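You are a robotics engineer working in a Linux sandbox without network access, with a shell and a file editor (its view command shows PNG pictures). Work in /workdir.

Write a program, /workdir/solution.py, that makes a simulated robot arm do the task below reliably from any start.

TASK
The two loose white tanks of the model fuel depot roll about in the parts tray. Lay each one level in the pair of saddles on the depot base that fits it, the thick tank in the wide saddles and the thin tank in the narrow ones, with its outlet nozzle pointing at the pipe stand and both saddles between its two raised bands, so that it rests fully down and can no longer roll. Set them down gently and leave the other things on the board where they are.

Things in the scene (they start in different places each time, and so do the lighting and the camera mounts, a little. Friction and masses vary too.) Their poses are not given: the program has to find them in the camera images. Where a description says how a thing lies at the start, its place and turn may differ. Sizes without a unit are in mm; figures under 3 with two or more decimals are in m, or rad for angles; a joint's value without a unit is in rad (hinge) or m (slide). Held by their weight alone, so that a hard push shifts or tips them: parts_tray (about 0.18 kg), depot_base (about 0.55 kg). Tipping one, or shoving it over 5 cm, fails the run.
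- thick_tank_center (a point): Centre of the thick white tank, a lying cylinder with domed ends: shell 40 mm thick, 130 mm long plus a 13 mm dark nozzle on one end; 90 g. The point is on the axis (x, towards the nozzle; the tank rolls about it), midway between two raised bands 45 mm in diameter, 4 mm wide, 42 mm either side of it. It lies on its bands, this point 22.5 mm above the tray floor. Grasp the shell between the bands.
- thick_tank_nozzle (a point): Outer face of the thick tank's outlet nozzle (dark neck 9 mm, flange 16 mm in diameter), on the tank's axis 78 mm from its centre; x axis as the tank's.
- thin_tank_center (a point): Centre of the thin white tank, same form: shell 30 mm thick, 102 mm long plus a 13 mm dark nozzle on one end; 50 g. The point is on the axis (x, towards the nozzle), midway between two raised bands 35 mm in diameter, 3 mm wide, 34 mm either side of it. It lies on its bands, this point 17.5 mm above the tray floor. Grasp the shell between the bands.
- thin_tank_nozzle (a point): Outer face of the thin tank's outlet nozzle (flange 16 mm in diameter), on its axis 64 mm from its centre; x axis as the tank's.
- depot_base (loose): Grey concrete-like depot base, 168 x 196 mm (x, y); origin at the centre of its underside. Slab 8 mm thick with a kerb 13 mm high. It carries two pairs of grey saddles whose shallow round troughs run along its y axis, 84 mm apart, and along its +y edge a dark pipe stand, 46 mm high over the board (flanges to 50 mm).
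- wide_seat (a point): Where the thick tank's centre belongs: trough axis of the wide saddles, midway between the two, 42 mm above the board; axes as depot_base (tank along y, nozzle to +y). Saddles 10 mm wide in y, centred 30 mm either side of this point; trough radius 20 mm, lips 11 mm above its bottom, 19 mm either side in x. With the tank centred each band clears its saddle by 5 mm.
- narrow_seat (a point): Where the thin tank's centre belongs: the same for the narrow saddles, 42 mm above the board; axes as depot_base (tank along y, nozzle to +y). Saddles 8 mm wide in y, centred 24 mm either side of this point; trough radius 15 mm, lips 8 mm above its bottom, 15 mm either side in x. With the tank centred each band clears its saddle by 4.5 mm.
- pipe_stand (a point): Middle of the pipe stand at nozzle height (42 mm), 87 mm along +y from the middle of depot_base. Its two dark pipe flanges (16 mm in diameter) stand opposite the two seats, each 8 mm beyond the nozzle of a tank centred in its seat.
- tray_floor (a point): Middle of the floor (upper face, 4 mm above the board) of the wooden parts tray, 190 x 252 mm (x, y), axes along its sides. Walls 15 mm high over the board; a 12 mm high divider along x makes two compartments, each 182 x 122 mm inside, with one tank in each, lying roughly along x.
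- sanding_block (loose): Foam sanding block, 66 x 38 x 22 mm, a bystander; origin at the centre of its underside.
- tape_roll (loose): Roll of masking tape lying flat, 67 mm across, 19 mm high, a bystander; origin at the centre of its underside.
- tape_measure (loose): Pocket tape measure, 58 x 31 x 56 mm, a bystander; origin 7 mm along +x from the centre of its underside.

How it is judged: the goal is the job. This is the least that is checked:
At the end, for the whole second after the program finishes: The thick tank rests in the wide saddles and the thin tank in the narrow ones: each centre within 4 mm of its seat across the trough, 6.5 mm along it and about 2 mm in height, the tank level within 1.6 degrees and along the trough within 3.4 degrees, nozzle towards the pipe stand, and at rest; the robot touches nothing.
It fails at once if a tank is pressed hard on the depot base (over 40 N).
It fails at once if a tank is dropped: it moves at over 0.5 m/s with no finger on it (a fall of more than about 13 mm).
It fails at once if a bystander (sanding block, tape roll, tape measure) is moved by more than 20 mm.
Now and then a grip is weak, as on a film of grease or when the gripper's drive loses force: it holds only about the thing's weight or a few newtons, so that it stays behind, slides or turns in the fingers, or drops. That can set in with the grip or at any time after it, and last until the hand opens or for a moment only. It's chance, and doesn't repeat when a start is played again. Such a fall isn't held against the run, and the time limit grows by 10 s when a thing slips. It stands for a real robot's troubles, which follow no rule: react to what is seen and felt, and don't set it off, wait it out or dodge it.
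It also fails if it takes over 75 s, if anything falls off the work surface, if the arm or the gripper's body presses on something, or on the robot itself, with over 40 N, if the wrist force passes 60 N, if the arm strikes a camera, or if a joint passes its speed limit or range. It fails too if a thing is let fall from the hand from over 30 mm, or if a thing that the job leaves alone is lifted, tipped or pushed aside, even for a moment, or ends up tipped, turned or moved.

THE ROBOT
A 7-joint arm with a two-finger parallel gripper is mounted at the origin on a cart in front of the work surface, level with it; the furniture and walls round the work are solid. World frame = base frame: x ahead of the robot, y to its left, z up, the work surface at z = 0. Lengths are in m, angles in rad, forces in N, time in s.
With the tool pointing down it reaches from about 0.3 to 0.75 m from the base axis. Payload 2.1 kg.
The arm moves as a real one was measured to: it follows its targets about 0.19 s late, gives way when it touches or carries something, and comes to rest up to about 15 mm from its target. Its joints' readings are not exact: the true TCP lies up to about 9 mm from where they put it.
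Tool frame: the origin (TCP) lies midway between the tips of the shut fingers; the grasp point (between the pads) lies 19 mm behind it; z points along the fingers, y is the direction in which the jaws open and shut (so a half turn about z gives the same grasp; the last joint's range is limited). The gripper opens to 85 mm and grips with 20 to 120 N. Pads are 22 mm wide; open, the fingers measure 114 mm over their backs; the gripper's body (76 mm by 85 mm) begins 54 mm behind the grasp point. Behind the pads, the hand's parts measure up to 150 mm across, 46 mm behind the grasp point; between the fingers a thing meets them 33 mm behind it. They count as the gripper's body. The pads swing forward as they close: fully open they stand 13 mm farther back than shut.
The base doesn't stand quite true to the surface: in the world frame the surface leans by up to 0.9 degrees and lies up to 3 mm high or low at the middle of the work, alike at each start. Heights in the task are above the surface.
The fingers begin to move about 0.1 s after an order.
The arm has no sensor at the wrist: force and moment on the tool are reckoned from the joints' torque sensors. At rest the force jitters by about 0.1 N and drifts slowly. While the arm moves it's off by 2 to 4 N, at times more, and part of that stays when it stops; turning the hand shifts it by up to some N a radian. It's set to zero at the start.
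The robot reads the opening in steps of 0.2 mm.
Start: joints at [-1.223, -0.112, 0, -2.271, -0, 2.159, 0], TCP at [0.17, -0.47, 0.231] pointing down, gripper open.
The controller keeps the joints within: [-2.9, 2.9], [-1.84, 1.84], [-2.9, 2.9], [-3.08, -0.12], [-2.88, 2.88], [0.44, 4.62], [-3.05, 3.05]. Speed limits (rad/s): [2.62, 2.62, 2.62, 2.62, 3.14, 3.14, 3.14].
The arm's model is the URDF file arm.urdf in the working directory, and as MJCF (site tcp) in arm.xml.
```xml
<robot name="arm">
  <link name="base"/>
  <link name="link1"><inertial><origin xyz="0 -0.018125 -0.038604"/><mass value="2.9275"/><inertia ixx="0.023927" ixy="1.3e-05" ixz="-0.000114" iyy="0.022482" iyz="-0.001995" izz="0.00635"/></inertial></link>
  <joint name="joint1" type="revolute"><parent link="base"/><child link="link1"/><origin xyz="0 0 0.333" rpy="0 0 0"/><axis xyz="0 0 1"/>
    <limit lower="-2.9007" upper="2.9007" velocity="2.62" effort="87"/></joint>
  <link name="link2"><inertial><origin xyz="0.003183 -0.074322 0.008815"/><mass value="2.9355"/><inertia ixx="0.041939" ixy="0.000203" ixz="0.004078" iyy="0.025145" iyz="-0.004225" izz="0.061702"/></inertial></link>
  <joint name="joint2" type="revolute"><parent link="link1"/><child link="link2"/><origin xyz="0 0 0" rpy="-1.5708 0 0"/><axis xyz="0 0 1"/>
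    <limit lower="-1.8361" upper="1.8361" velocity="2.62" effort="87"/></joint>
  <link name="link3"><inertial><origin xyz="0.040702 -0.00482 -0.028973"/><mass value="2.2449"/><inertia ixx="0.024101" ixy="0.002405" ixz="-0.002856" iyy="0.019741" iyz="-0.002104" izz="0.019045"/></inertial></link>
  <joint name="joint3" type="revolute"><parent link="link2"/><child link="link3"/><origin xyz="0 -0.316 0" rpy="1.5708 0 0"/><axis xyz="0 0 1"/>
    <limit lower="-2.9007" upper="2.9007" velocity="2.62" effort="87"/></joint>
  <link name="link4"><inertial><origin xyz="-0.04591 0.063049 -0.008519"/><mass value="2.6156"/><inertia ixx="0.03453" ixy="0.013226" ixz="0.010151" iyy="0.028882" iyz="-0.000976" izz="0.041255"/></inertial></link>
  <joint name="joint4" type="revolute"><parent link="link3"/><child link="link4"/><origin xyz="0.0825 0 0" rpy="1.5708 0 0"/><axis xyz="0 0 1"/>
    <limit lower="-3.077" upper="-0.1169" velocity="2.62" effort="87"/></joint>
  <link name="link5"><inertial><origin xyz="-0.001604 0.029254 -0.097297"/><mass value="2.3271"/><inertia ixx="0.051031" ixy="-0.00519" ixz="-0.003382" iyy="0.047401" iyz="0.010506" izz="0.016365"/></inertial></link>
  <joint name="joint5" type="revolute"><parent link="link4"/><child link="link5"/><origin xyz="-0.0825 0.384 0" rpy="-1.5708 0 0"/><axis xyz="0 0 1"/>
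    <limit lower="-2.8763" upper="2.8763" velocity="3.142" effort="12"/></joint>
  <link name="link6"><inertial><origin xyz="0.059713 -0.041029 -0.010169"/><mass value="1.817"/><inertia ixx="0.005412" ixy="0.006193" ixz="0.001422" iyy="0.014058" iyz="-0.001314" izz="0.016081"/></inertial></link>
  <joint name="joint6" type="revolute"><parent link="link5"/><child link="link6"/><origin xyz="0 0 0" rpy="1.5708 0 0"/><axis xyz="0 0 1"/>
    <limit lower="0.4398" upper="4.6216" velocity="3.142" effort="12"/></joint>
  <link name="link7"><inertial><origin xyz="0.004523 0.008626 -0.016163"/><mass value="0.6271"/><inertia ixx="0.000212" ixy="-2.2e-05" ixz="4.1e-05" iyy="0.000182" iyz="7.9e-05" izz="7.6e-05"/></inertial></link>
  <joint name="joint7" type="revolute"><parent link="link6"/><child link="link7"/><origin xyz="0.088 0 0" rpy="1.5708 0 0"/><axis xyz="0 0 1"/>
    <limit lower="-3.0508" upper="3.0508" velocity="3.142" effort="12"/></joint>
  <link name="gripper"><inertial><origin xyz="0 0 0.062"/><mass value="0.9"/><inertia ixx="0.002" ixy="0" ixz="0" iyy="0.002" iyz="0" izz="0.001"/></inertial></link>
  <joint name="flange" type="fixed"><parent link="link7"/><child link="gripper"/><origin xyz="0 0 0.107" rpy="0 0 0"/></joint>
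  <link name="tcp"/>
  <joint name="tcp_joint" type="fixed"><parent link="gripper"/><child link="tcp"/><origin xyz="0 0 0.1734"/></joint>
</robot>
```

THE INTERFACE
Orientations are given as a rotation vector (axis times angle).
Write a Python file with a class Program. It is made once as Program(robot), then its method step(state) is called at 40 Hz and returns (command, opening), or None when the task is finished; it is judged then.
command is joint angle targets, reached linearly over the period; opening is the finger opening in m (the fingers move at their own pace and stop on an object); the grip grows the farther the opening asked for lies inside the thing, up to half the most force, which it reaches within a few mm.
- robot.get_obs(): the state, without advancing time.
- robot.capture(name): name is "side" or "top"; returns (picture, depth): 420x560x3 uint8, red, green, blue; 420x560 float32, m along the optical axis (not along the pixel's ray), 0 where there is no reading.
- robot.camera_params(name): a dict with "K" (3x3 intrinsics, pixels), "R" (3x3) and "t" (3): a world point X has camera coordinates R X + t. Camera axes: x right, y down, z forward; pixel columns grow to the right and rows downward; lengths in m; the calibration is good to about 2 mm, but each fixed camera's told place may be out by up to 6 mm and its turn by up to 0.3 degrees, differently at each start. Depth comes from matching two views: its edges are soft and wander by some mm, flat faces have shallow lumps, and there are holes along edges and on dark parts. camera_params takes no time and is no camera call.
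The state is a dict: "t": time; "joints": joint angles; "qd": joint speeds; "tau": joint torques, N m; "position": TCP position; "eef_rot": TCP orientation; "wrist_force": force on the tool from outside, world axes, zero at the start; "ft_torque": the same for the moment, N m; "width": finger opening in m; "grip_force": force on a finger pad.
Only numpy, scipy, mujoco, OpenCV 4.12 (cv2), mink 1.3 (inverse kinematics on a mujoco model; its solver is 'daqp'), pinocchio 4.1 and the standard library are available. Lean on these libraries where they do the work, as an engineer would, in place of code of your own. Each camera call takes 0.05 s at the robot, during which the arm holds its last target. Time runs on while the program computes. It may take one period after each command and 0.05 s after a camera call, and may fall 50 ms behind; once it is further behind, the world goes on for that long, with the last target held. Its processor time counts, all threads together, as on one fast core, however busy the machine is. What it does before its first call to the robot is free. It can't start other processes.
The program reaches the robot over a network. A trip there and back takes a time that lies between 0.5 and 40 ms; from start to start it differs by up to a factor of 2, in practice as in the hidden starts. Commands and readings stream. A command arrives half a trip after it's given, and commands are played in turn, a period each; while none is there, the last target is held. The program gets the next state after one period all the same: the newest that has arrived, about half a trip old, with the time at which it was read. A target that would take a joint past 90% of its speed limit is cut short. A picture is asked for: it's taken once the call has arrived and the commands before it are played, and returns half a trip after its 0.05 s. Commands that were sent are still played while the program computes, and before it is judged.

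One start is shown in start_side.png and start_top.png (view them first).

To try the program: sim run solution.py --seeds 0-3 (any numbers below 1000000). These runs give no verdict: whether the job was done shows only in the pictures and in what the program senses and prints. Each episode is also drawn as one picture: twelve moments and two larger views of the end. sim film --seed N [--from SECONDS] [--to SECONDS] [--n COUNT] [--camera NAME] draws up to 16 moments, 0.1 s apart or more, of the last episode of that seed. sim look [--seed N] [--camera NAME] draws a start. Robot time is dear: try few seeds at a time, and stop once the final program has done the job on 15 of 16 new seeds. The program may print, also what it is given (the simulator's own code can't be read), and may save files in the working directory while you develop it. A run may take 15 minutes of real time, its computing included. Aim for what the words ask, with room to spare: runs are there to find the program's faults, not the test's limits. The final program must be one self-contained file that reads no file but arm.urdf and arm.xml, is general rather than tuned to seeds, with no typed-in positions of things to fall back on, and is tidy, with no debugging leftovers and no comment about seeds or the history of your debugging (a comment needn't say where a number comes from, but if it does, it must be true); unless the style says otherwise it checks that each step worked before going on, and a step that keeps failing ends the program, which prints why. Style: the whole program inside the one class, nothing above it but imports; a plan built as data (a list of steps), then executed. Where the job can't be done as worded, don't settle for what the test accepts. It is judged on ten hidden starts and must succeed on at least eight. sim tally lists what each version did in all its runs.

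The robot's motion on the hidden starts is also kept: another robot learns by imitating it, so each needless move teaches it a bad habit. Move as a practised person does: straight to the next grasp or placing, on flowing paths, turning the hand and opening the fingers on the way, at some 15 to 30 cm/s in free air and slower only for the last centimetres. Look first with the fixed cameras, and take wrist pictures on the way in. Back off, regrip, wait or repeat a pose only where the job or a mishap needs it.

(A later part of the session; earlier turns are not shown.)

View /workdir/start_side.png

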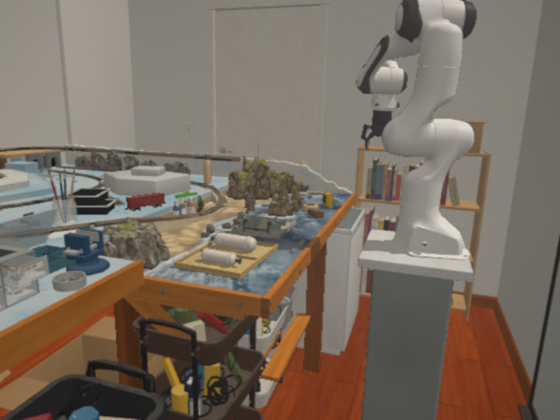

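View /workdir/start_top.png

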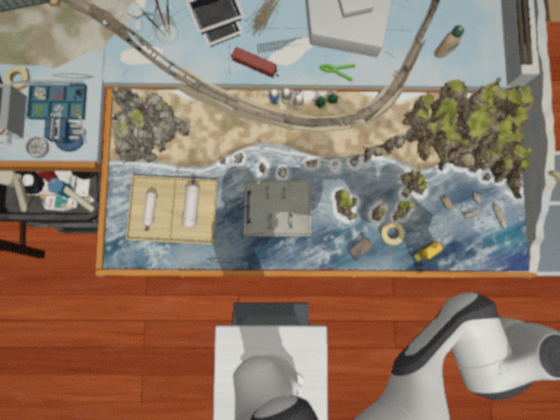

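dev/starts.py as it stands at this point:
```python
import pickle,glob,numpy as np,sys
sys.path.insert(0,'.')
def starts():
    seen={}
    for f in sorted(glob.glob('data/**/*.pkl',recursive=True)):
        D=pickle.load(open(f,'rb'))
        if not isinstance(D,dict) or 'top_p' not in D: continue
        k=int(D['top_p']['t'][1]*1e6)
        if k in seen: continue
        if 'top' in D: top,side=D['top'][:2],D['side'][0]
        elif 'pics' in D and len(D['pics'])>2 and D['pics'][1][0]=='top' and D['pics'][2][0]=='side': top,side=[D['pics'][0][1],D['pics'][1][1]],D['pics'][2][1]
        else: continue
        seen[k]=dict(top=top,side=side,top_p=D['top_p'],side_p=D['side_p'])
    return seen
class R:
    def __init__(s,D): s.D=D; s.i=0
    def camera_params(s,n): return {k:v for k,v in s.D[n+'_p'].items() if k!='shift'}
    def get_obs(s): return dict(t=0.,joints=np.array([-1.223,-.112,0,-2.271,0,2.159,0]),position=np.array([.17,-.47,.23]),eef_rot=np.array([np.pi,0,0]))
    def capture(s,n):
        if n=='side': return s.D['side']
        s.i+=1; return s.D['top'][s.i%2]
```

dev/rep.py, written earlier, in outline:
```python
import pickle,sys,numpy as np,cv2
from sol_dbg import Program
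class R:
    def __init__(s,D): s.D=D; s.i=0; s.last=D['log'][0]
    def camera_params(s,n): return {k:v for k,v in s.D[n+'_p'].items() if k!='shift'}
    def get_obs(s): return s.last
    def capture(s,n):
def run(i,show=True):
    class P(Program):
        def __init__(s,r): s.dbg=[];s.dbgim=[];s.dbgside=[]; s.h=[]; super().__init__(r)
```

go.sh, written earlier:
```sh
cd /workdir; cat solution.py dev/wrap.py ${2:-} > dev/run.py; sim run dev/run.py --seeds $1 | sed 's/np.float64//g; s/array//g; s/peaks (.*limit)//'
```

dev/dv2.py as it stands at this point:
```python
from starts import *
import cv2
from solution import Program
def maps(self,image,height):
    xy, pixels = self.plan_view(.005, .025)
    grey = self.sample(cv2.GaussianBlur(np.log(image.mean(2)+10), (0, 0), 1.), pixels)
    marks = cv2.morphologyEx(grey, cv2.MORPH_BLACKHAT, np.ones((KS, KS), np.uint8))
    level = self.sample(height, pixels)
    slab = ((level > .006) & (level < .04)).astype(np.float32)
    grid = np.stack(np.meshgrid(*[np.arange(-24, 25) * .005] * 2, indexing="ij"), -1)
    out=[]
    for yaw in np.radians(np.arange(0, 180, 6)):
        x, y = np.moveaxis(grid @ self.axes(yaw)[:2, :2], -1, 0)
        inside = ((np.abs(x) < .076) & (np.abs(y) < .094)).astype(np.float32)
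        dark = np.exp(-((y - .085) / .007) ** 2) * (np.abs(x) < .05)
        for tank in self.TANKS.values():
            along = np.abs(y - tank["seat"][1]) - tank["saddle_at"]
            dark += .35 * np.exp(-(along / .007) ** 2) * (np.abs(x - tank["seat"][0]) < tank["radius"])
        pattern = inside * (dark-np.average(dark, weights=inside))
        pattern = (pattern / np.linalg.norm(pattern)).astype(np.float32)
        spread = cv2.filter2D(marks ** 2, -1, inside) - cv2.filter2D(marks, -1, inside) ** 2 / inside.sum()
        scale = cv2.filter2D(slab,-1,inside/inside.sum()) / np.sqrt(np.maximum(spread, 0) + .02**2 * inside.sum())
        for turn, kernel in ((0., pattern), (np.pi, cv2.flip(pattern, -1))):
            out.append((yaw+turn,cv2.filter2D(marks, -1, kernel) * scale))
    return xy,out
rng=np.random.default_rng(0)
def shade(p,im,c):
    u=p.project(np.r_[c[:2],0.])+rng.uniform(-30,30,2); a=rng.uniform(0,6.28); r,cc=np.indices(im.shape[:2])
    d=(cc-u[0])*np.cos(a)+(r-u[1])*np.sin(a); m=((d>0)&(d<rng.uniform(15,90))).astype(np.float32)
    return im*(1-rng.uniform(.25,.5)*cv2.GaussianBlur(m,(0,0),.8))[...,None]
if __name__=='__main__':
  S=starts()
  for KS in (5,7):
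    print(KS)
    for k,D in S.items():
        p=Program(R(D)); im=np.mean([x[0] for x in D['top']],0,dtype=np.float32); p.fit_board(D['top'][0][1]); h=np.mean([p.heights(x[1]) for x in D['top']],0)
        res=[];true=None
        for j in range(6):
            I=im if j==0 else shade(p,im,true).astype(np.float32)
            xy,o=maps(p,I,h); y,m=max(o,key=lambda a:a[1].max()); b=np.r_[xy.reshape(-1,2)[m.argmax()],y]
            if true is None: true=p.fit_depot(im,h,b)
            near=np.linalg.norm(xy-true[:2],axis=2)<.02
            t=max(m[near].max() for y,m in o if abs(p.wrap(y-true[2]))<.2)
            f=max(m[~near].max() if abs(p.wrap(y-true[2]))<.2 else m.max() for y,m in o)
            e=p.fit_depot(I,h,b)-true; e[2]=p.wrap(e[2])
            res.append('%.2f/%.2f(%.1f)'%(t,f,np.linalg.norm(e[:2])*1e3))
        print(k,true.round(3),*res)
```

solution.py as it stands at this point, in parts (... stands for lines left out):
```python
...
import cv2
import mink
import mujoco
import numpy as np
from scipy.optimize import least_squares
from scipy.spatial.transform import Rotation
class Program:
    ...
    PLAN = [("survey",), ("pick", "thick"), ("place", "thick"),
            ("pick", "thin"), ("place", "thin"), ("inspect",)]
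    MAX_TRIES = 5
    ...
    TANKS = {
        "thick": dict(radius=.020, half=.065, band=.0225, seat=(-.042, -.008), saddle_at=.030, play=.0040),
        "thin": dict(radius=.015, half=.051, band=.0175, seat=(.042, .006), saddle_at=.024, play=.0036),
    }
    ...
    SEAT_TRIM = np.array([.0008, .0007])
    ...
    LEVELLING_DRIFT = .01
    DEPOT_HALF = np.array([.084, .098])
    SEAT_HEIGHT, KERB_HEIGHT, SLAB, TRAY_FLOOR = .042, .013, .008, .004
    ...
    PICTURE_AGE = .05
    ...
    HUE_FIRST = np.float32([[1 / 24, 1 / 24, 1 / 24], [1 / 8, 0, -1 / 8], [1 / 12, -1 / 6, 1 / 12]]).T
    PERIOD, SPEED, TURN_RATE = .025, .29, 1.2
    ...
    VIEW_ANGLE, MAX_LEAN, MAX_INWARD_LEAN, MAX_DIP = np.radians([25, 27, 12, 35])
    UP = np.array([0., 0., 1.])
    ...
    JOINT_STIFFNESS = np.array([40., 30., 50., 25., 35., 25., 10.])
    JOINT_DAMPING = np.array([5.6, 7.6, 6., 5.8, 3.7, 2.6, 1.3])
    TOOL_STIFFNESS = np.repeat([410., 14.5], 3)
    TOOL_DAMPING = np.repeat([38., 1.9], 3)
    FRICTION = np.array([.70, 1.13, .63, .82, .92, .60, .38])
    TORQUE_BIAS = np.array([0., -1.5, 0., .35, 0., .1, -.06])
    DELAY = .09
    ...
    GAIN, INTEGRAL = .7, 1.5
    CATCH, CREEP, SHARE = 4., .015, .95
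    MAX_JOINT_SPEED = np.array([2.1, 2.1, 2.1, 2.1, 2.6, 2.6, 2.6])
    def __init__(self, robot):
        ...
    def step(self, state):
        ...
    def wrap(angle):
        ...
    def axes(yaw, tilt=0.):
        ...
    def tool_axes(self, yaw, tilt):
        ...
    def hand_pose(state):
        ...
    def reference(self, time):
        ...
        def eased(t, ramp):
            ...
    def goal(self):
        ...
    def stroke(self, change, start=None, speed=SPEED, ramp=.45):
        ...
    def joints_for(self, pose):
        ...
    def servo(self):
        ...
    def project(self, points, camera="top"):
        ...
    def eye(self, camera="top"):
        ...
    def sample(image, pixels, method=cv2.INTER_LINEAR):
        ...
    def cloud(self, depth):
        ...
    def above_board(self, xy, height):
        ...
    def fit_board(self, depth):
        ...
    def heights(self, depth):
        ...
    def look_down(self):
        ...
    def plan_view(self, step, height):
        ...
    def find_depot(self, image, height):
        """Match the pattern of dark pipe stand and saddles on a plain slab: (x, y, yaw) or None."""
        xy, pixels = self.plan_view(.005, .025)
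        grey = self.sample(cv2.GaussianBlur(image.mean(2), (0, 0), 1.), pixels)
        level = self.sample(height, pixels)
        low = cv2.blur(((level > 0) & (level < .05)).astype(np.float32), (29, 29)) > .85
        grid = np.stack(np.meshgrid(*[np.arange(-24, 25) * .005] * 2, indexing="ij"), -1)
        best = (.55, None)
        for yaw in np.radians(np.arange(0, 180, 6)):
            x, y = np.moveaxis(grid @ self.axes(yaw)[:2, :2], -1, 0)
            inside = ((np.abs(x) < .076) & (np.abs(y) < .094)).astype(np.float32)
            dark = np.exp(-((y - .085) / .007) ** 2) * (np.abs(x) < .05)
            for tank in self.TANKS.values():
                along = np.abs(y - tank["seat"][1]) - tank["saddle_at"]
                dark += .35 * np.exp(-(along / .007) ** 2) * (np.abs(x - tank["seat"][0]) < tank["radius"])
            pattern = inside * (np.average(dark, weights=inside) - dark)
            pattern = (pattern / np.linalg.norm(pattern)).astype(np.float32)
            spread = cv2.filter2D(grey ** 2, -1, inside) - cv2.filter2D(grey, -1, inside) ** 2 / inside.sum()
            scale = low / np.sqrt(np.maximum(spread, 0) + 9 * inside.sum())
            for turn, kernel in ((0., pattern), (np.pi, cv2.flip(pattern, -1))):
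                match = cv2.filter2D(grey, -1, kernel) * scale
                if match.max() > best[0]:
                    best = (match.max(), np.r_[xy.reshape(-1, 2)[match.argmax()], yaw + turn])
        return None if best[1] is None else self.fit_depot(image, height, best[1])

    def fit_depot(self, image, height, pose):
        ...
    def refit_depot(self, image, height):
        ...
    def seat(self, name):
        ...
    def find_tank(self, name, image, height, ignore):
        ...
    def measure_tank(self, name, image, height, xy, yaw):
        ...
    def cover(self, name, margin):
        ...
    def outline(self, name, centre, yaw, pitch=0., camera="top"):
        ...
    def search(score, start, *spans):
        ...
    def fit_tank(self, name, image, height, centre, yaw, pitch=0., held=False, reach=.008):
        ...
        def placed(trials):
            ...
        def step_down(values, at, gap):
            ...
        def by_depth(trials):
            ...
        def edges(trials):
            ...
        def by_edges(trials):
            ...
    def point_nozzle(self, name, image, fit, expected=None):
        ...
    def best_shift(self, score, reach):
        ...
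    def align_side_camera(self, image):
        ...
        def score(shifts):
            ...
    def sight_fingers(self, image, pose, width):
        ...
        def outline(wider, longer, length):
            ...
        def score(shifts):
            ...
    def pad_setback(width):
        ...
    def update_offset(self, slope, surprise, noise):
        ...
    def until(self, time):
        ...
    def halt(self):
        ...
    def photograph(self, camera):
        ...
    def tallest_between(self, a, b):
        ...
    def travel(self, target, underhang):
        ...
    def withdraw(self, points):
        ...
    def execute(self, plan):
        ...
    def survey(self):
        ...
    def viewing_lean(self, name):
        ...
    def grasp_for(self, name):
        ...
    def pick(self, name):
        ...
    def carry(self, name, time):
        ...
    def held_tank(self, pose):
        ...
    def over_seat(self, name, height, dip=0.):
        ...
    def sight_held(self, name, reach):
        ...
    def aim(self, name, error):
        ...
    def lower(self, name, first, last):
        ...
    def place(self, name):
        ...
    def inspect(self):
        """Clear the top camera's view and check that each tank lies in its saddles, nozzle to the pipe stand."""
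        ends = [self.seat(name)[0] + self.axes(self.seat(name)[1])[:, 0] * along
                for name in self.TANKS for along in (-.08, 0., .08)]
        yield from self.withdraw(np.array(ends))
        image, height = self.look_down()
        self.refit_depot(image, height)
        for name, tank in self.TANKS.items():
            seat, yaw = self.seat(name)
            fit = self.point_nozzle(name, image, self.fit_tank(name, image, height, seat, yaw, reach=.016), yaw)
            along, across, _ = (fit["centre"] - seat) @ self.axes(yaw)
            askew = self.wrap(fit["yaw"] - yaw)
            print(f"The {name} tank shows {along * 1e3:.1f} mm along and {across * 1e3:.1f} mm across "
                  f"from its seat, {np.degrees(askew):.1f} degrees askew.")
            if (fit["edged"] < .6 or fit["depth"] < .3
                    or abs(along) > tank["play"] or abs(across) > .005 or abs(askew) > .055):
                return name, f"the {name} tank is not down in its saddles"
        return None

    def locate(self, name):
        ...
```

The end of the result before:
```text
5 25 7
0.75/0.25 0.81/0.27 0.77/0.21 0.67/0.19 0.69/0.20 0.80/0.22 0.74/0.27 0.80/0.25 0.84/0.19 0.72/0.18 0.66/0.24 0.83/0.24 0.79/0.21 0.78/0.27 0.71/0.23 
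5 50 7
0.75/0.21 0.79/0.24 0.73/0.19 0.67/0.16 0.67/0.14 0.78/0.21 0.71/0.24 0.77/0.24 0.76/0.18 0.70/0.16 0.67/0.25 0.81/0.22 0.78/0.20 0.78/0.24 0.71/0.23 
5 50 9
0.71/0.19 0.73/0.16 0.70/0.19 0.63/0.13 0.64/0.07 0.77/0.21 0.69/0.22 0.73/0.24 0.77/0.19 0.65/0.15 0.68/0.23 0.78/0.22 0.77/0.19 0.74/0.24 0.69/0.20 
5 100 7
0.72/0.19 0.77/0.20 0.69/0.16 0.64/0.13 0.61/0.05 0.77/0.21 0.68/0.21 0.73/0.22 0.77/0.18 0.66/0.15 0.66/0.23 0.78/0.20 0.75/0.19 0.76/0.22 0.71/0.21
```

```bash
cd /workdir && python - <<'E'
for f in ('solution.py','dev/sol_dbg.py'):
    s=open(f).read()
    def rep(a,b):
        global s
        assert s.count(a)==1,a
        s=s.replace(a,b)
    rep('''        """Match the pattern of dark pipe stand and saddles on a plain slab: (x, y, yaw) or None."""
''','''        """Match the pattern of pipe stand and saddles on a plain slab: (x, y, yaw) or None.
        They show as narrow marks, dark and raised, which a broad shadow does not resemble."""
''')
    rep('''        grey = self.sample(cv2.GaussianBlur(image.mean(2), (0, 0), 1.), pixels)
        level = self.sample(height, pixels)
        low = cv2.blur(((level > 0) & (level < .05)).astype(np.float32), (29, 29)) > .85
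''','''        grey, level = (self.sample(cv2.GaussianBlur(values, (0, 0), 1.), pixels)
                       for values in (np.log(image.mean(2) + 10), height))
        marks = (cv2.morphologyEx(grey, cv2.MORPH_BLACKHAT, np.ones((5, 5), np.uint8))
                 + 25 * cv2.morphologyEx(level, cv2.MORPH_TOPHAT, np.ones((7, 7), np.uint8)))
        slab = ((level > .005) & (level < .04)).astype(np.float32)
''')
    rep("best = (.55, None)","best = (.45, None)")
    rep('''            dark = np.exp(-((y''','''            pattern = np.exp(-((y''')
    rep('''                dark += .35''','''                pattern += .35''')
    rep("inside * (np.average(dark, weights=inside) - dark)","inside * (pattern - np.average(pattern, weights=inside))")
    rep('''cv2.filter2D(grey ** 2, -1, inside) - cv2.filter2D(grey, -1, inside) ** 2 / inside.sum()
            scale = low / np.sqrt(np.maximum(spread, 0) + 9 * inside.sum())''','''cv2.filter2D(marks ** 2, -1, inside) - cv2.filter2D(marks, -1, inside) ** 2 / inside.sum()
            scale = cv2.filter2D(slab, -1, inside / inside.sum()) / np.sqrt(spread + .02 ** 2 * inside.sum())''')
    rep("match = cv2.filter2D(grey, -1, kernel)","match = cv2.filter2D(marks, -1, kernel)")
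    open(f,'w').write(s)
E
cat > dev/sh.py <<'E'
from starts import *
import cv2,warnings
warnings.simplefilter('error')
from solution import Program
rng=np.random.default_rng(1)
def mask(u):
    a=rng.uniform(0,6.28); r,cc=np.indices((420,560)); u=u+rng.uniform(-20,20,2)
    d=(cc-u[0])*np.cos(a)+(r-u[1])*np.sin(a); m=((d>0)&(d<rng.uniform(15,120))).astype(np.float32)
    return (1-rng.uniform(.25,.5)*cv2.GaussianBlur(m,(0,0),.8))[...,None]
for k,D in starts().items():
    p=Program(R(D)); t=list(p.survey()); out=[]
    for j in range(9):
        c=[p.found['thick']['centre'],p.found['thin']['centre'],np.r_[p.depot[:2],0]][j%3]; m=mask(p.project(c))
        q=Program(R(dict(D,top=[((a*m).astype(np.uint8),b) for a,b in D['top']])))
        try: next(q.survey())
        except StopIteration as e: out.append(e.value[1]); continue
        e=max(np.linalg.norm(q.found[n]['centre']-p.found[n]['centre']) for n in p.found); y=max(abs(p.wrap(q.found[n]['yaw']-p.found[n]['yaw'])) for n in p.found)
        d=q.depot-p.depot
        out.append('%.1f/%.0f%s'%(e*1e3,np.degrees(y),' DEPOT' if np.linalg.norm(d[:2])>.001 or abs(p.wrap(d[2]))>.02 else ''))
    print(k,p.depot.round(3),*out)
E
python dev/sh.py
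```

```text
469505 [ 0.469 -0.064  0.174] 0.0/0 0.3/1 0.4/1 0.4/0 0.7/1 0.7/2 0.0/0 0.3/0 0.0/0
438331 [0.439 0.354 0.204] 0.5/0 0.7/0 0.0/0 0.3/0 1.4/0 1.6/1 0.3/0 1.0/0 0.5/0
448725 [0.495 0.028 6.188] 0.4/0 0.0/0 0.4/0 0.0/0 0.3/0 0.0/0 0.4/0 0.0/0 0.8/1
449083 [ 0.47  -0.063 -0.048] 0.3/0 0.3/2 0.0/0 0.3/0 0.3/0 0.3/0 2.1/0 0.3/0 0.3/0
452071 [ 0.474 -0.019  0.06 ] 0.0/0 1.3/0 0.0/0 0.0/0 0.5/0 0.0/0 0.0/0 0.0/0 0.0/0
454850 [0.462 0.355 6.125] 0.3/0 1.7/1 0.3/0 0.4/1 1.7/0 0.0/0 0.0/0 0.0/0 0.4/0
455840 [ 0.488 -0.039  6.159] 0.3/0 0.0/0 0.0/0 0.3/0 0.3/0 0.0/0 0.3/0 0.0/0 0.3/0
461160 [0.471 0.31  6.185] 0.3/0 0.3/1 0.0/0 0.1/0 0.7/0 0.4/0 0.4/0 0.4/0 0.0/0
462806 [0.479 0.316 0.211] 1.3/0 0.0/0 0.0/0 0.2/0 0.0/0 0.0/0 0.3/1 0.0/0 0.0/0
471483 [ 0.475 -0.036  6.074] 2.4/2 0.4/2 0.0/0 0.4/0 0.0/0 0.3/1 0.0/0 0.0/0 0.0/0
471489 [0.457 0.007 6.079] 0.0/1 0.3/0 0.0/1 0.3/0 0.0/0 0.0/0 0.3/0 0.0/0 0.0/0
475472 [0.479 0.359 0.04 ] 0.0/0 0.4/0 0.0/0 0.3/0 0.3/0 0.0/0 0.3/0 0.0/0 0.0/0
459563 [0.465 0.353 0.126] 0.3/1 0.4/1 0.1/0 0.6/1 0.3/0 0.1/0 0.3/0 0.2/0 0.0/0
458428 [ 4.690e-01 -5.000e-03  6.198e+00] 1.0/0 0.4/1 0.0/0 0.0/0 0.3/1 0.0/0 0.3/1 0.8/1 0.0/0
460078 [ 0.463 -0.053  0.013] 0.4/0 0.3/1 0.0/0 0.3/0 0.7/1 0.0/0 0.2/0 0.3/0 0.3/0
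Exception ignored in: <_io.FileIO name='data/e0.pkl' mode='rb' closefd=True>
Traceback (most recent call last):
  File "/workdir/dev/starts.py", line 6, in starts
    D=pickle.load(open(f,'rb'))
ResourceWarning: unclosed file <_io.BufferedReader name='data/e0.pkl'>
Exception ignored in: <_io.FileIO name='data/e1.pkl' mode='rb' closefd=True>
Traceback (most recent call last):
  File "/workdir/dev/starts.py", line 6, in starts
    D=pickle.load(open(f,'rb'))
ResourceWarning: unclosed file <_io.BufferedReader name='data/e1.pkl'>
Exception ignored in: <_io.FileIO name='data/g1799216171604.pkl' mode='rb' closefd=True>
Traceback (most recent call last):
  File "/workdir/dev/starts.py", line 6, in starts
    D=pickle.load(open(f,'rb'))
ResourceWarning: unclosed file <_io.BufferedReader name='data/g1799216171604.pkl'>
Exception ignored in: <_io.FileIO name='data/old/r438331.pkl' mode='rb' closefd=True>
Traceback (most recent call last):
  File "/workdir/dev/starts.py", line 6, in starts
    D=pickle.load(open(f,'rb'))
ResourceWarning: unclosed file <_io.BufferedReader name='data/old/r438331.pkl'>
Exception ignored in: <_io.FileIO name='data/old/r448725.pkl' mode='rb' closefd=True>
Traceback (most recent call last):
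  File "/workdir/dev/starts.py", line 6, in starts
    D=pickle.load(open(f,'rb'))
ResourceWarning: unclosed file <_io.BufferedReader name='data/old/r448725.pkl'>
Exception ignored in: <_io.FileIO name='data/old/r449083.pkl' mode='rb' closefd=True>
Traceback (most recent call last):
  File "/workdir/dev/starts.py", line 6, in starts
    D=pickle.load(open(f,'rb'))
ResourceWarning: unclosed file <_io.BufferedReader name='data/old/r449083.pkl'>
Exception ignored in: <_io.FileIO name='data/old/r452071.pkl' mode='rb' closefd=True>
Traceback (most recent call last):
  File "/workdir/dev/starts.py", line 6, in starts
    D=pickle.load(open(f,'rb'))
ResourceWarning: unclosed file <_io.BufferedReader name='data/old/r452071.pkl'>
Exception ignored in: <_io.FileIO name='data/old/r454850.pkl' mode='rb' closefd=True>
Traceback (most recent call last):
  File "/workdir/dev/starts.py", line 6, in starts
    D=pickle.load(open(f,'rb'))
ResourceWarning: unclosed file <_io.BufferedReader name='data/old/r454850.pkl'>
Exception ignored in: <_io.FileIO name='data/old/r455840.pkl' mode='rb' closefd=True>
Traceback (most recent call last):
  File "/workdir/dev/starts.py", line 6, in starts
    D=pickle.load(open(f,'rb'))
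ResourceWarning: unclosed file <_io.BufferedReader name='data/old/r455840.pkl'>
Exception ignored in: <_io.FileIO name='data/old/r461160.pkl' mode='rb' closefd=True>
Traceback (most recent call last):
  File "/workdir/dev/starts.py", line 6, in starts
    D=pickle.load(open(f,'rb'))
ResourceWarning: unclosed file <_io.BufferedReader name='data/old/r461160.pkl'>
Exception ignored in: <_io.FileIO name='data/old/r462806.pkl' mode='rb' closefd=True>
Traceback (most recent call last):
  File "/workdir/dev/starts.py", line 6, in starts
    D=pickle.load(open(f,'rb'))
ResourceWarning: unclosed file <_io.BufferedReader name='data/old/r462806.pkl'>
Exception ignored in: <_io.FileIO name='data/old/r471483.pkl' mode='rb' closefd=True>
Traceback (most recent call last):
  File "/workdir/dev/starts.py", line 6, in starts
    D=pickle.load(open(f,'rb'))
ResourceWarning: unclosed file <_io.BufferedReader name='data/old/r471483.pkl'>
Exception ignored in: <_io.FileIO name='data/old/r471489.pkl' mode='rb' closefd=True>
Traceback (most recent call last):
  File "/workdir/dev/starts.py", line 6, in starts
    D=pickle.load(open(f,'rb'))
ResourceWarning: unclosed file <_io.BufferedReader name='data/old/r471489.pkl'>
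Exception ignored in: <_io.FileIO name='data/old/r475472.pkl' mode='rb' closefd=True>
Traceback (most recent call last):
  File "/workdir/dev/starts.py", line 6, in starts
    D=pickle.load(open(f,'rb'))
ResourceWarning: unclosed file <_io.BufferedReader name='data/old/r475472.pkl'>
Exception ignored in: <_io.FileIO name='data/probe/r455840.pkl' mode='rb' closefd=True>
Traceback (most recent call last):
  File "/workdir/dev/starts.py", line 6, in starts
    D=pickle.load(open(f,'rb'))
ResourceWarning: unclosed file <_io.BufferedReader name='data/probe/r455840.pkl'>
Exception ignored in: <_io.FileIO name='data/probe/r459563.pkl' mode='rb' closefd=True>
Traceback (most recent call last):
  File "/workdir/dev/starts.py", line 6, in starts
    D=pickle.load(open(f,'rb'))
ResourceWarning: unclosed file <_io.BufferedReader name='data/probe/r459563.pkl'>
Exception ignored in: <_io.FileIO name='data/probe/r471489.pkl' mode='rb' closefd=True>
Traceback (most recent call last):
  File "/workdir/dev/starts.py", line 6, in starts
    D=pickle.load(open(f,'rb'))
ResourceWarning: unclosed file <_io.BufferedReader name='data/probe/r471489.pkl'>
Exception ignored in: <_io.FileIO name='data/probe/r475472.pkl' mode='rb' closefd=True>
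Traceback (most recent call last):
  File "/workdir/dev/starts.py", line 6, in starts
    D=pickle.load(open(f,'rb'))
ResourceWarning: unclosed file <_io.BufferedReader name='data/probe/r475472.pkl'>
Exception ignored in: <_io.FileIO name='data/r438331.pkl' mode='rb' closefd=True>
Traceback (most recent call last):
  File "/workdir/dev/starts.py", line 6, in starts
    D=pickle.load(open(f,'rb'))
ResourceWarning: unclosed file <_io.BufferedReader name='data/r438331.pkl'>
Exception ignored in: <_io.FileIO name='data/r449083.pkl' mode='rb' closefd=True>
Traceback (most recent call last):
  File "/workdir/dev/starts.py", line 6, in starts
    D=pickle.load(open(f,'rb'))
ResourceWarning: unclosed file <_io.BufferedReader name='data/r449083.pkl'>
Exception ignored in: <_io.FileIO name='data/r452071.pkl' mode='rb' closefd=True>
Traceback (most recent call last):
  File "/workdir/dev/starts.py", line 6, in starts
    D=pickle.load(open(f,'rb'))
ResourceWarning: unclosed file <_io.BufferedReader name='data/r452071.pkl'>
Exception ignored in: <_io.FileIO name='data/r454850.pkl' mode='rb' closefd=True>
Traceback (most recent call last):
  File "/workdir/dev/starts.py", line 6, in starts
    D=pickle.load(open(f,'rb'))
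ResourceWarning: unclosed file <_io.BufferedReader name='data/r454850.pkl'>
Exception ignored in: <_io.FileIO name='data/r458428.pkl' mode='rb' closefd=True>
Traceback (most recent call last):
  File "/workdir/dev/starts.py", line 6, in starts
    D=pickle.load(open(f,'rb'))
ResourceWarning: unclosed file <_io.BufferedReader name='data/r458428.pkl'>
Exception ignored in: <_io.FileIO name='data/r460078.pkl' mode='rb' closefd=True>
Traceback (most recent call last):
  File "/workdir/dev/starts.py", line 6, in starts
    D=pickle.load(open(f,'rb'))
ResourceWarning: unclosed file <_io.BufferedReader name='data/r460078.pkl'>
Exception ignored in: <_io.FileIO name='data/r461160.pkl' mode='rb' closefd=True>
Traceback (most recent call last):
  File "/workdir/dev/starts.py", line 6, in starts
    D=pickle.load(open(f,'rb'))
ResourceWarning: unclosed file <_io.BufferedReader name='data/r461160.pkl'>
Exception ignored in: <_io.FileIO name='data/r462806.pkl' mode='rb' closefd=True>
Traceback (most recent call last):
  File "/workdir/dev/starts.py", line 6, in starts
    D=pickle.load(open(f,'rb'))
ResourceWarning: unclosed file <_io.BufferedReader name='data/r462806.pkl'>
Exception ignored in: <_io.FileIO name='data/r471483.pkl' mode='rb' closefd=True>
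Traceback (most recent call last):
  File "/workdir/dev/starts.py", line 6, in starts
    D=pickle.load(open(f,'rb'))
ResourceWarning: unclosed file <_io.BufferedReader name='data/r471483.pkl'>
Exception ignored in: <_io.FileIO name='data/s0.pkl' mode='rb' closefd=True>
Traceback (most recent call last):
  File "/workdir/dev/starts.py", line 6, in starts
    D=pickle.load(open(f,'rb'))
ResourceWarning: unclosed file <_io.BufferedReader name='data/s0.pkl'>
Exception ignored in: <_io.FileIO name='data/s1.pkl' mode='rb' closefd=True>
Traceback (most recent call last):
  File "/workdir/dev/starts.py", line 6, in starts
    D=pickle.load(open(f,'rb'))
ResourceWarning: unclosed file <_io.BufferedReader name='data/s1.pkl'>
Exception ignored in: <_io.FileIO name='data/s2.pkl' mode='rb' closefd=True>
Traceback (most recent call last):
  File "/workdir/dev/starts.py", line 6, in starts
    D=pickle.load(open(f,'rb'))
ResourceWarning: unclosed file <_io.BufferedReader name='data/s2.pkl'>
Exception ignored in: <_io.FileIO name='data/s3.pkl' mode='rb' closefd=True>
Traceback (most recent call last):
  File "/workdir/dev/starts.py", line 6, in starts
    D=pickle.load(open(f,'rb'))
ResourceWarning: unclosed file <_io.BufferedReader name='data/s3.pkl'>
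Exception ignored in: <_io.FileIO name='data/s4.pkl' mode='rb' closefd=True>
Traceback (most recent call last):
  File "/workdir/dev/starts.py", line 6, in starts
    D=pickle.load(open(f,'rb'))
ResourceWarning: unclosed file <_io.BufferedReader name='data/s4.pkl'>
Exception ignored in: <_io.FileIO name='data/s5.pkl' mode='rb' closefd=True>
Traceback (most recent call last):
  File "/workdir/dev/starts.py", line 6, in starts
    D=pickle.load(open(f,'rb'))
ResourceWarning: unclosed file <_io.BufferedReader name='data/s5.pkl'>
Exception ignored in: <_io.FileIO name='data/s6.pkl' mode='rb' closefd=True>
Traceback (most recent call last):
  File "/workdir/dev/starts.py", line 6, in starts
    D=pickle.load(open(f,'rb'))
ResourceWarning: unclosed file <_io.BufferedReader name='data/s6.pkl'>
Exception ignored in: <_io.FileIO name='data/s7.pkl' mode='rb' closefd=True>
Traceback (most recent call last):
  File "/workdir/dev/starts.py", line 6, in starts
    D=pickle.load(open(f,'rb'))
ResourceWarning: unclosed file <_io.BufferedReader name='data/s7.pkl'>
```

```bash
cd /workdir && md5sum solution.py; sim run solution.py --seeds 106,110-114 | sed 's/peaks (.*limit)//'
```

```text
b860f0e09d856690a7d02a2c8a91974a  solution.py
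seed 106: ran (22.07 s, 0.84 s of it while the program computed)
  : {'wrist_N': 4.13, 'joint_speed': 0.65}
  printed:
    16.2 s, place thin: the tank sits askew in the fingers
    The thick tank shows 2.1 mm along and 0.4 mm across from its seat, 0.6 degrees askew.
    The thin tank shows -1.1 mm along and -0.5 mm across from its seat, 2.0 degrees askew.
    Both tanks lie in their saddles.
seed 110: ran (19.17 s, 0.89 s of it while the program computed)
  : {'wrist_N': 3.94, 'joint_speed': 0.67}
  printed:
    The thick tank shows 2.4 mm along and -0.5 mm across from its seat, -1.1 degrees askew.
    The thin tank shows 0.8 mm along and -1.2 mm across from its seat, -0.6 degrees askew.
    Both tanks lie in their saddles.
seed 111: ran (41.63 s, 1.66 s of it while the program computed)
  : {'wrist_N': 6.19, 'joint_speed': 0.43}
  printed:
    The thick tank shows 0.1 mm along and -1.0 mm across from its seat, -0.8 degrees askew.
    The thin tank shows 1.0 mm along and 0.1 mm across from its seat, -3.4 degrees askew.
    18.0 s, inspect: the thin tank is not down in its saddles
    The thick tank shows 0.0 mm along and -0.3 mm across from its seat, -1.4 degrees askew.
    The thin tank shows 1.7 mm along and 0.4 mm across from its seat, -4.0 degrees askew.
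    25.4 s, inspect: the thin tank is not down in its saddles
    The thick tank shows -0.9 mm along and -1.4 mm across from its seat, -2.9 degrees askew.
    The thin tank shows 2.3 mm along and 0.2 mm across from its seat, -4.6 degrees askew.
    32.9 s, inspect: the thin tank is not down in its saddles
    The thick tank shows 0.1 mm along and -1.0 mm across from its seat, -1.7 degrees askew.
    The thin tank shows 1.9 mm along and 0.8 mm across from its seat, -2.9 degrees askew.
    Both tanks lie in their saddles.
seed 112: ran (20.15 s, 0.81 s of it while the program computed)
  : {'wrist_N': 4.26, 'joint_speed': 0.67}
  printed:
    The thick tank shows 2.5 mm along and -0.2 mm across from its seat, 0.0 degrees askew.
    The thin tank shows 2.2 mm along and -0.6 mm across from its seat, 2.6 degrees askew.
    Both tanks lie in their saddles.
seed 113: ran (19.4 s, 0.78 s of it while the program computed)
  : {'wrist_N': 3.69, 'joint_speed': 0.66}
  printed:
    The thick tank shows -0.4 mm along and 0.0 mm across from its seat, 0.0 degrees askew.
    The thin tank shows 1.0 mm along and 0.3 mm across from its seat, -1.2 degrees askew.
    Both tanks lie in their saddles.
seed 114: ran (20.12 s, 0.88 s of it while the program computed)
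  : {'wrist_N': 5.72, 'joint_speed': 0.42}
  printed:
    The thick tank shows 0.3 mm along and 0.7 mm across from its seat, 0.0 degrees askew.
    The thin tank shows -0.3 mm along and -0.3 mm across from its seat, -0.9 degrees askew.
    Both tanks lie in their saddles.
seed 106 drawn, picture: /workdir/pics/film_57_106.png
seed 110 drawn, picture: /workdir/pics/film_57_110.png
seed 111 drawn, picture: /workdir/pics/film_57_111.png
seed 112 drawn, picture: /workdir/pics/film_57_112.png
seed 113 drawn, picture: /workdir/pics/film_57_113.png
seed 114 drawn, picture: /workdir/pics/film_57_114.png
6 run
```

```bash
cd /workdir && SRC=dev/sol_dbg.py bash dev/go.sh 111 | grep -v measured
```

View /workdir/pics/film_57_111.png

```text
seed 111: ran (49.54 s, 2.71 s of it while the program computed)
  : {'wrist_N': 6.28, 'joint_speed': 0.43}
  printed:
    4.6 ('fingers', ([ 1.4, -0.6]), 0.95)
    8.3 ('held', ([-3. ,  2.6,  0. ]), 'seat', ([ 3.4,  4.3, 42.4]), (1.0), (0.89), (1.0), 'raised', 2)
    8.7 ('held', ([-1.3, -2. ,  0. ]), 'seat', ([-1.7,  1.3, 28.1]), (1.0), (0.94), (1.0), 'raised', 2)
    9.5 ('touch', (2.1), (3.5), 'noise', (1.2))
    11.9 ('fingers', ([-0.4,  0.2]), 0.95)
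    15.1 ('held', ([-6.4,  0.7,  0. ]), 'seat', ([ 1. ,  7.1, 43.2]), (1.0), (0.46), (1.0), 'raised', -6)
    15.6 ('held', ([ 0.3, -2.3,  0. ]), 'seat', ([-2.2,  0.3, 28.3]), (0.98), (0.7), (1.0), 'raised', -5)
    16.1 ('touch', (6.8), (4.5), 'noise', (0.8))
    17.9 s, inspect: the thin tank is not down in its saddles
    22.3 ('depot moved', ([0.3, 0.6, 0.3])) ('held', ([-1.7, -1.4,  0. ]), 'seat', ([-2.2,  1.7, 48.5]), (0.96), (0.84), (1.0), 'raised', 1)
    22.7 ('depot moved', ([ 0. , -0. , -0.7])) ('held', ([ 0. , -0.6,  0. ]), 'seat', ([-0.3,  0.2, 27.1]), (0.96), (0.86), (1.0), 'raised', -1)
    23.6 ('touch', (1.1), (2.5), 'noise', (1.1))
    25.4 s, inspect: the thin tank is not down in its saddles
    29.8 ('depot moved', ([ 0.3,  0.2, -1.6])) ('held', ([-0.7, -1.7,  0. ]), 'seat', ([-2.1,  0.8, 48.4]), (1.0), (0.75), (1.0), 'raised', 1)
    30.3 ('depot moved', ([ 0.2,  0.1, -1.1])) ('held', ([0.6, 0.7, 0. ]), 'seat', ([ 0.9, -0.2, 27.1]), (0.94), (0.87), (1.0), 'raised', 0)
    31.2 ('touch', (0.7), (3.4), 'noise', (2.0))
    33.0 s, inspect: the thin tank is not down in its saddles
    37.4 ('depot moved', ([ 0.4,  0.4, -2.4])) ('held', ([-1.3, -2.6,  0. ]), 'seat', ([-2.8,  1.4, 48.4]), (0.96), (0.75), (1.0), 'raised', 1)
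    37.8 ('depot moved', ([ 0.2,  0.2, -0. ])) ('held', ([0., 1., 0.]), 'seat', ([ 0.2,  0.3, 27. ]), (0.94), (0.77), (1.0), 'raised', -3)
    38.7 ('touch', (0.9), (3.0), 'noise', (2.8))
    40.6 s, inspect: the thin tank is not down in its saddles
    44.9 ('depot moved', ([ 0.4,  0.3, -4.3])) ('held', ([ 0.3, -2. ,  0. ]), 'seat', ([-2.1, -0.2, 48.4]), (0.98), (0.86), (1.0), 'raised', -3)
    45.3 ('depot moved', ([ 0.2, -0.1, -2.7])) ('held', ([0. , 0.7, 0. ]), 'seat', ([ 1. ,  0.5, 27. ]), (0.98), (0.72), (1.0), 'raised', 1)
    46.2 ('touch', (0.4), (5.5), 'noise', (1.5))
    48.1 s, inspect: the thin tank is not down in its saddles
    Giving up: this keeps failing.
    48.1 ('depot moved', ([-0.4, -0.3,  4.5])) ('nozzle', ([ 0.65, -0.28])) ('thick', 'along 0.4 across -0.7 yaw -0.9 edged 0.98 depth 0.79') ('nozzle', ([ 0.39, -0.39])) ('thin', 'along 2.3 across 0.5 yaw -4.1 edged 0.99 depth 0.69')
    id 471701 offset [ 5.2 -0.5  2.7] depot [ 0.463 -0.052  6.197]
seed 111 drawn, picture: /workdir/pics/film_58_111.png
1 run
```

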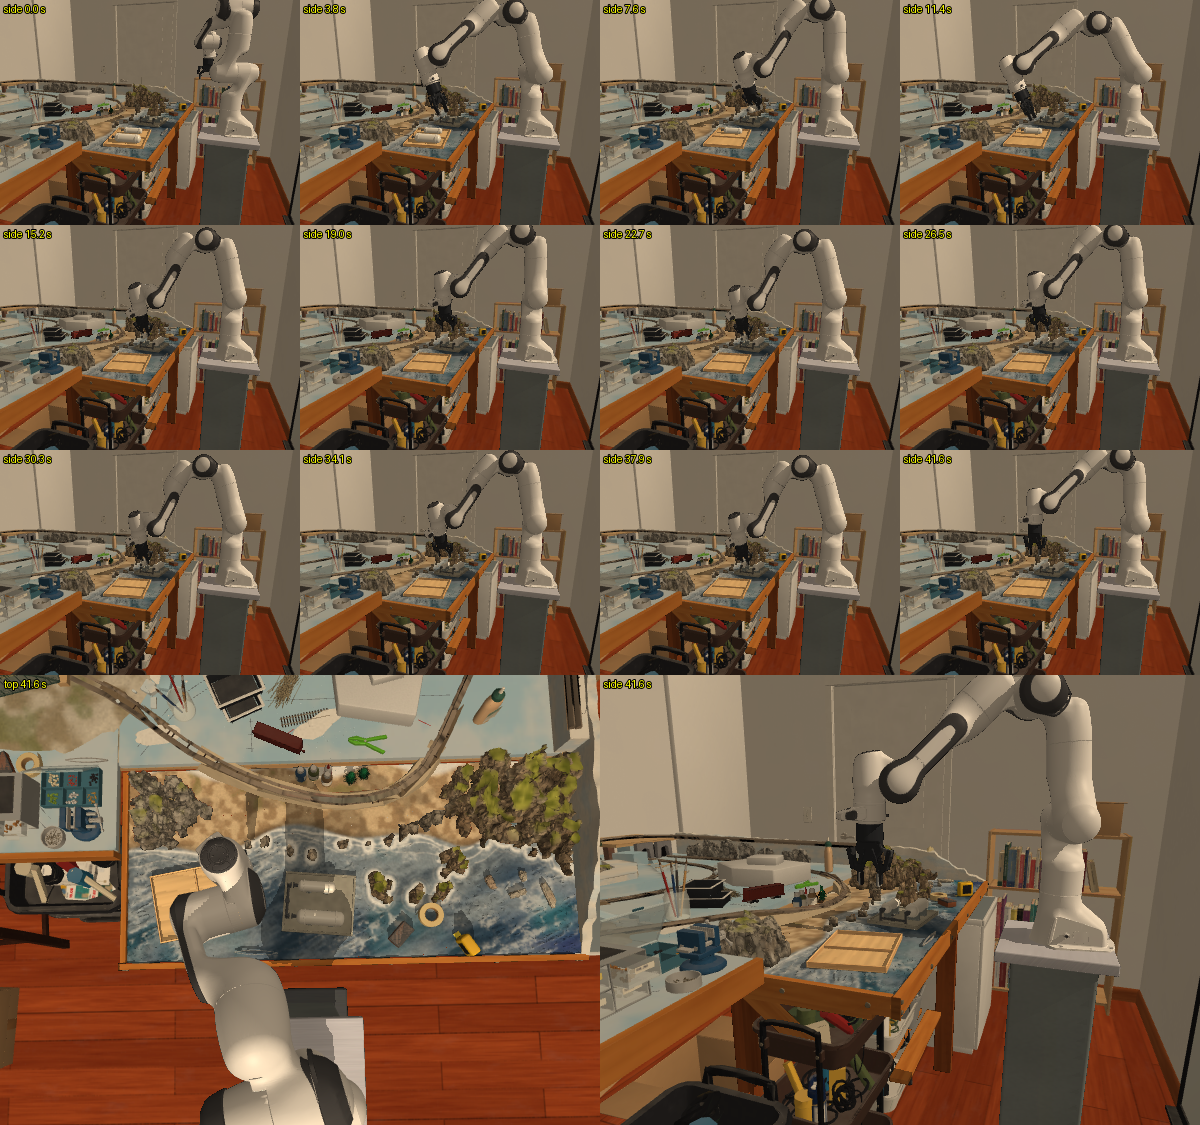

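```bash
cd /workdir && cat > dev/fin.py <<'E'
import pickle,sys,glob,numpy as np,cv2
sys.path.insert(0,'dev')
from sol_dbg import Program
from rep import R
class P(Program):
    def __init__(s,r): s.dbg=[];s.dbgim=[];s.dbgside=[]; super().__init__(r)
if __name__=='__main__':
  D=pickle.load(open('data/r471701.pkl','rb')); p=P(R(D)); list(p.survey()); rows=[]
  for x in D['pics']:
    if x[0]=='top' and (17<x[2]['t']<18.05 or 25<x[2]['t']<25.5):
        im=x[1][0].astype(np.float32); h=p.heights(x[1][1]); p.refit_depot(im,h); row=[]
        for n in p.TANKS:
            s,y=p.seat(n); f=p.fit_tank(n,im,h,s,y,reach=.016); print(n,np.degrees(f['yaw']-y))
            _,pts,_,_=p.dbgim[-1]; c=np.int32((pts.min(0)+pts.max(0))/2)-[35,18]; Z=12
            t=cv2.resize(np.clip(im[c[1]:c[1]+36,c[0]:c[0]+70]*1.4,0,255).astype(np.uint8)[...,::-1],None,fx=Z,fy=Z,interpolation=cv2.INTER_NEAREST)
            for q in pts: cv2.circle(t,tuple(np.int32((q-c+.5)*Z)),1,(0,0,255),-1)
            for q in p.outline(n,s,y)[0]: cv2.circle(t,tuple(np.int32((q-c+.5)*Z)),1,(0,255,0),-1)
            row.append(t)
        rows.append(np.hstack(row))
  cv2.imwrite('pics/rep.png',np.vstack(rows))
E
python dev/fin.py
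```

View /workdir/pics/rep.png

```text
thick -0.916732472209318
thin -3.982056676159203
thick -0.6016056848873872
thin -4.239887683968083
thick -1.6902254956359586
thin -5.185268045933977
```

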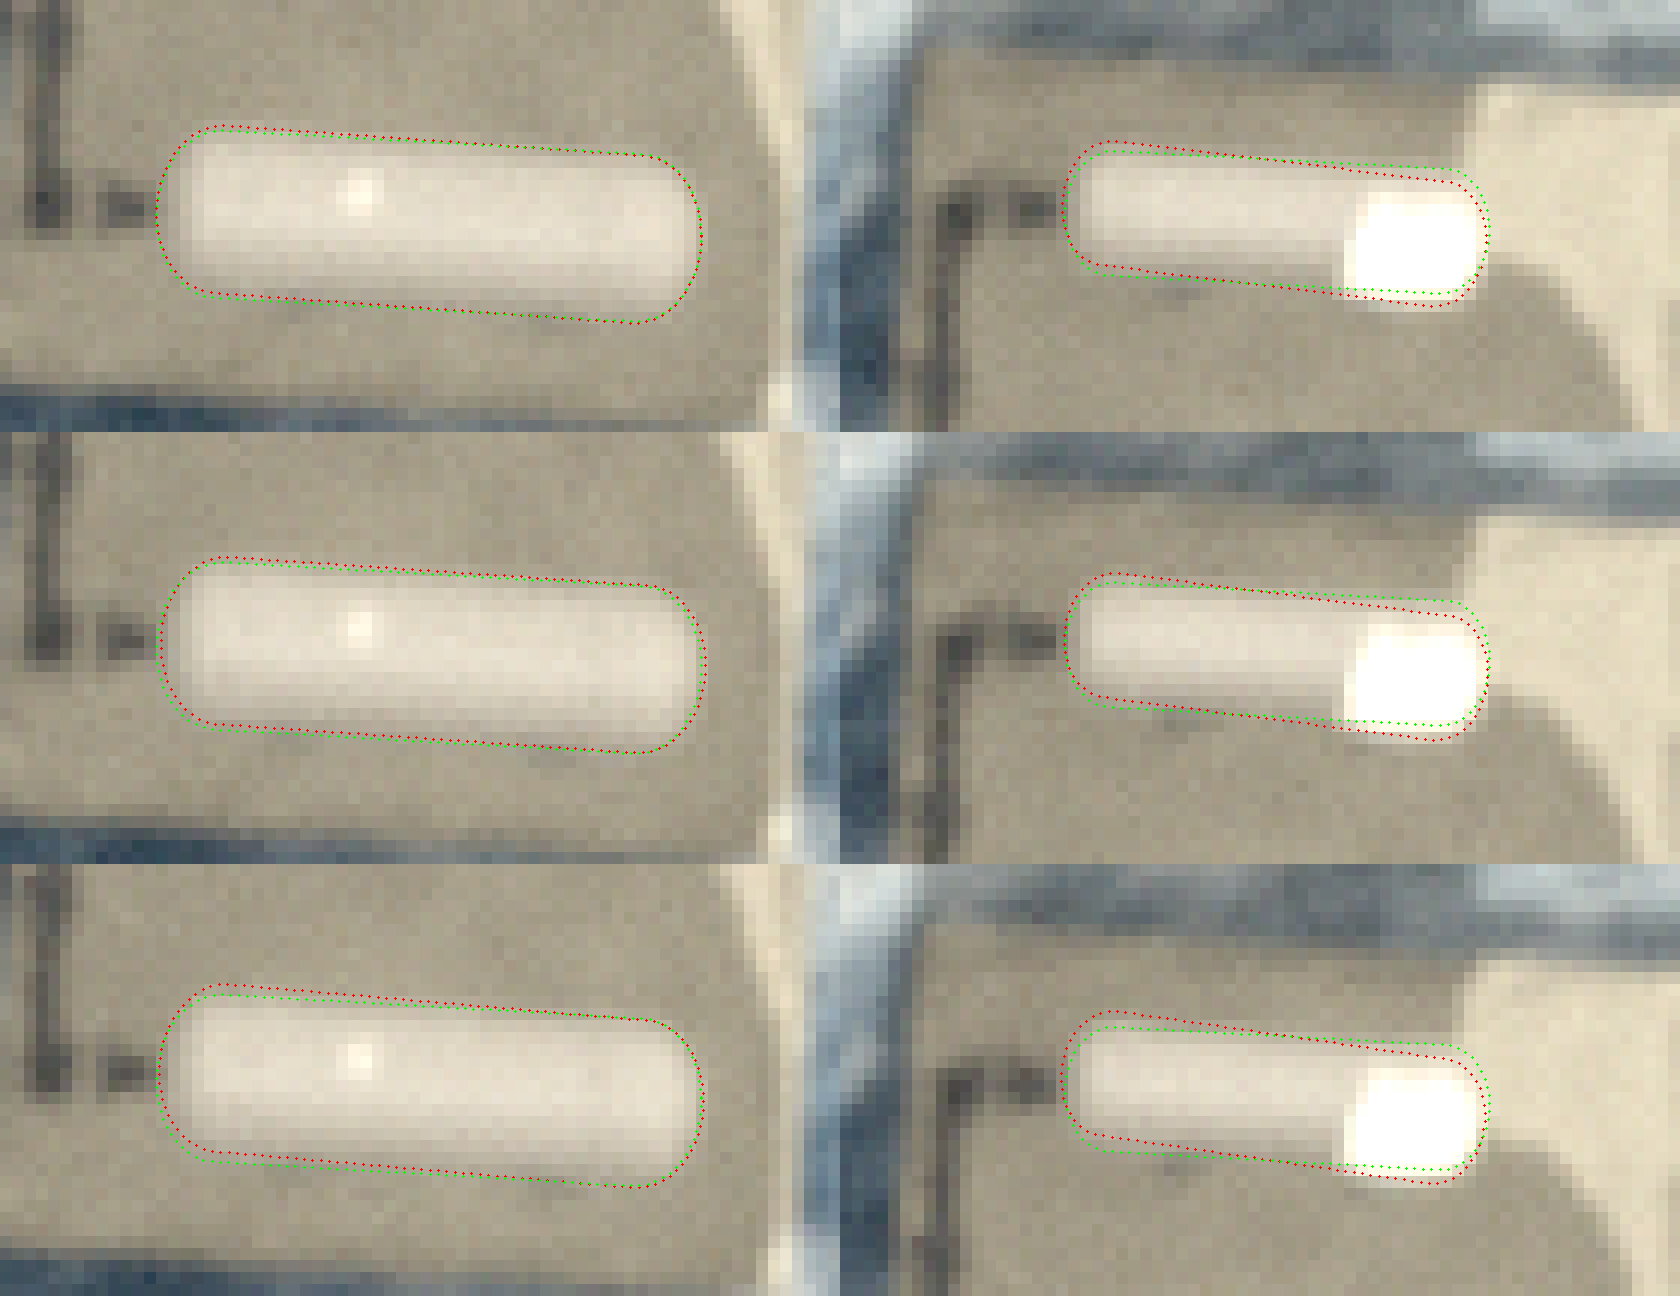

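```bash
cd /workdir && python - <<'E'
s=open('solution.py').read()
a='''            if (fit["edged"] < .6 or fit["depth"] < .3
                    or abs(along) > tank["play"] or abs(across) > .005 or abs(askew) > .055):
'''
assert a in s
s=s.replace(a,'''            # A shadow's edge can skew the fit by some degrees; a tank caught on a saddle's lip is skewed by more.
'''+a.replace('.055','.12'))
open('solution.py','w').write(s)
s=open('dev/sol_dbg.py').read(); assert s.count('> .055')==1; open('dev/sol_dbg.py','w').write(s.replace('> .055','> .12'))
E
SRC=dev/sol_dbg.py bash dev/go.sh 106 | grep -v measured
```

```text
seed 106: ran (22.21 s, 0.85 s of it while the program computed)
  : {'wrist_N': 4.41, 'joint_speed': 0.65}
  printed:
    4.5 ('fingers', ([ 2.2, -0.6]), 0.99)
    8.2 ('held', ([-4.3,  4. ,  0. ]), 'seat', ([ 6.1,  4.3, 42.6]), (1.0), (0.91), (1.0), 'raised', 2)
    8.7 ('held', ([0.3, 0.4, 0. ]), 'seat', ([ 1. ,  0.1, 27.7]), (1.0), (0.86), (1.0), 'raised', 1)
    9.4 ('touch', (3.0), (3.0), 'noise', (0.7))
    12.0 ('fingers', ([ 0.4, -0.4]), 0.94)
    15.4 ('held', ([  4.3, -10. ,   0. ]), 'seat', ([-10.6,  -2.3,  49.1]), (0.75), (0.3), (1.0), 'raised', 2)
    16.2 s, place thin: the tank sits askew in the fingers
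    16.2 ('touch', (13.1), (4.2), 'noise', (1.3))
    17.3 ('held', ([-4.3, 18.6,  0. ]), 'seat', ([19.6,  1. , 46.6]), (0.88), (0.75), (1.0), 'raised', -1)
    18.9 ('touch', (-0.1), (6.3), 'noise', (1.6))
    Both tanks lie in their saddles.
    20.8 ('depot moved', ([-0.4, -0. , -4.2])) ('nozzle', ([ 0.47, -0.14])) ('thick', 'along 0.2 across 1.0 yaw 0.5 edged 1.00 depth 0.81') ('nozzle', ([ 0.44, -0.26])) ('thin', 'along -2.8 across -0.2 yaw 1.4 edged 0.95 depth 0.83')
    id 469505 offset [6.2 7.1 0.6] depot [ 0.469 -0.064  0.17 ]
seed 106 drawn, picture: /workdir/pics/film_59_106.png
1 run
```

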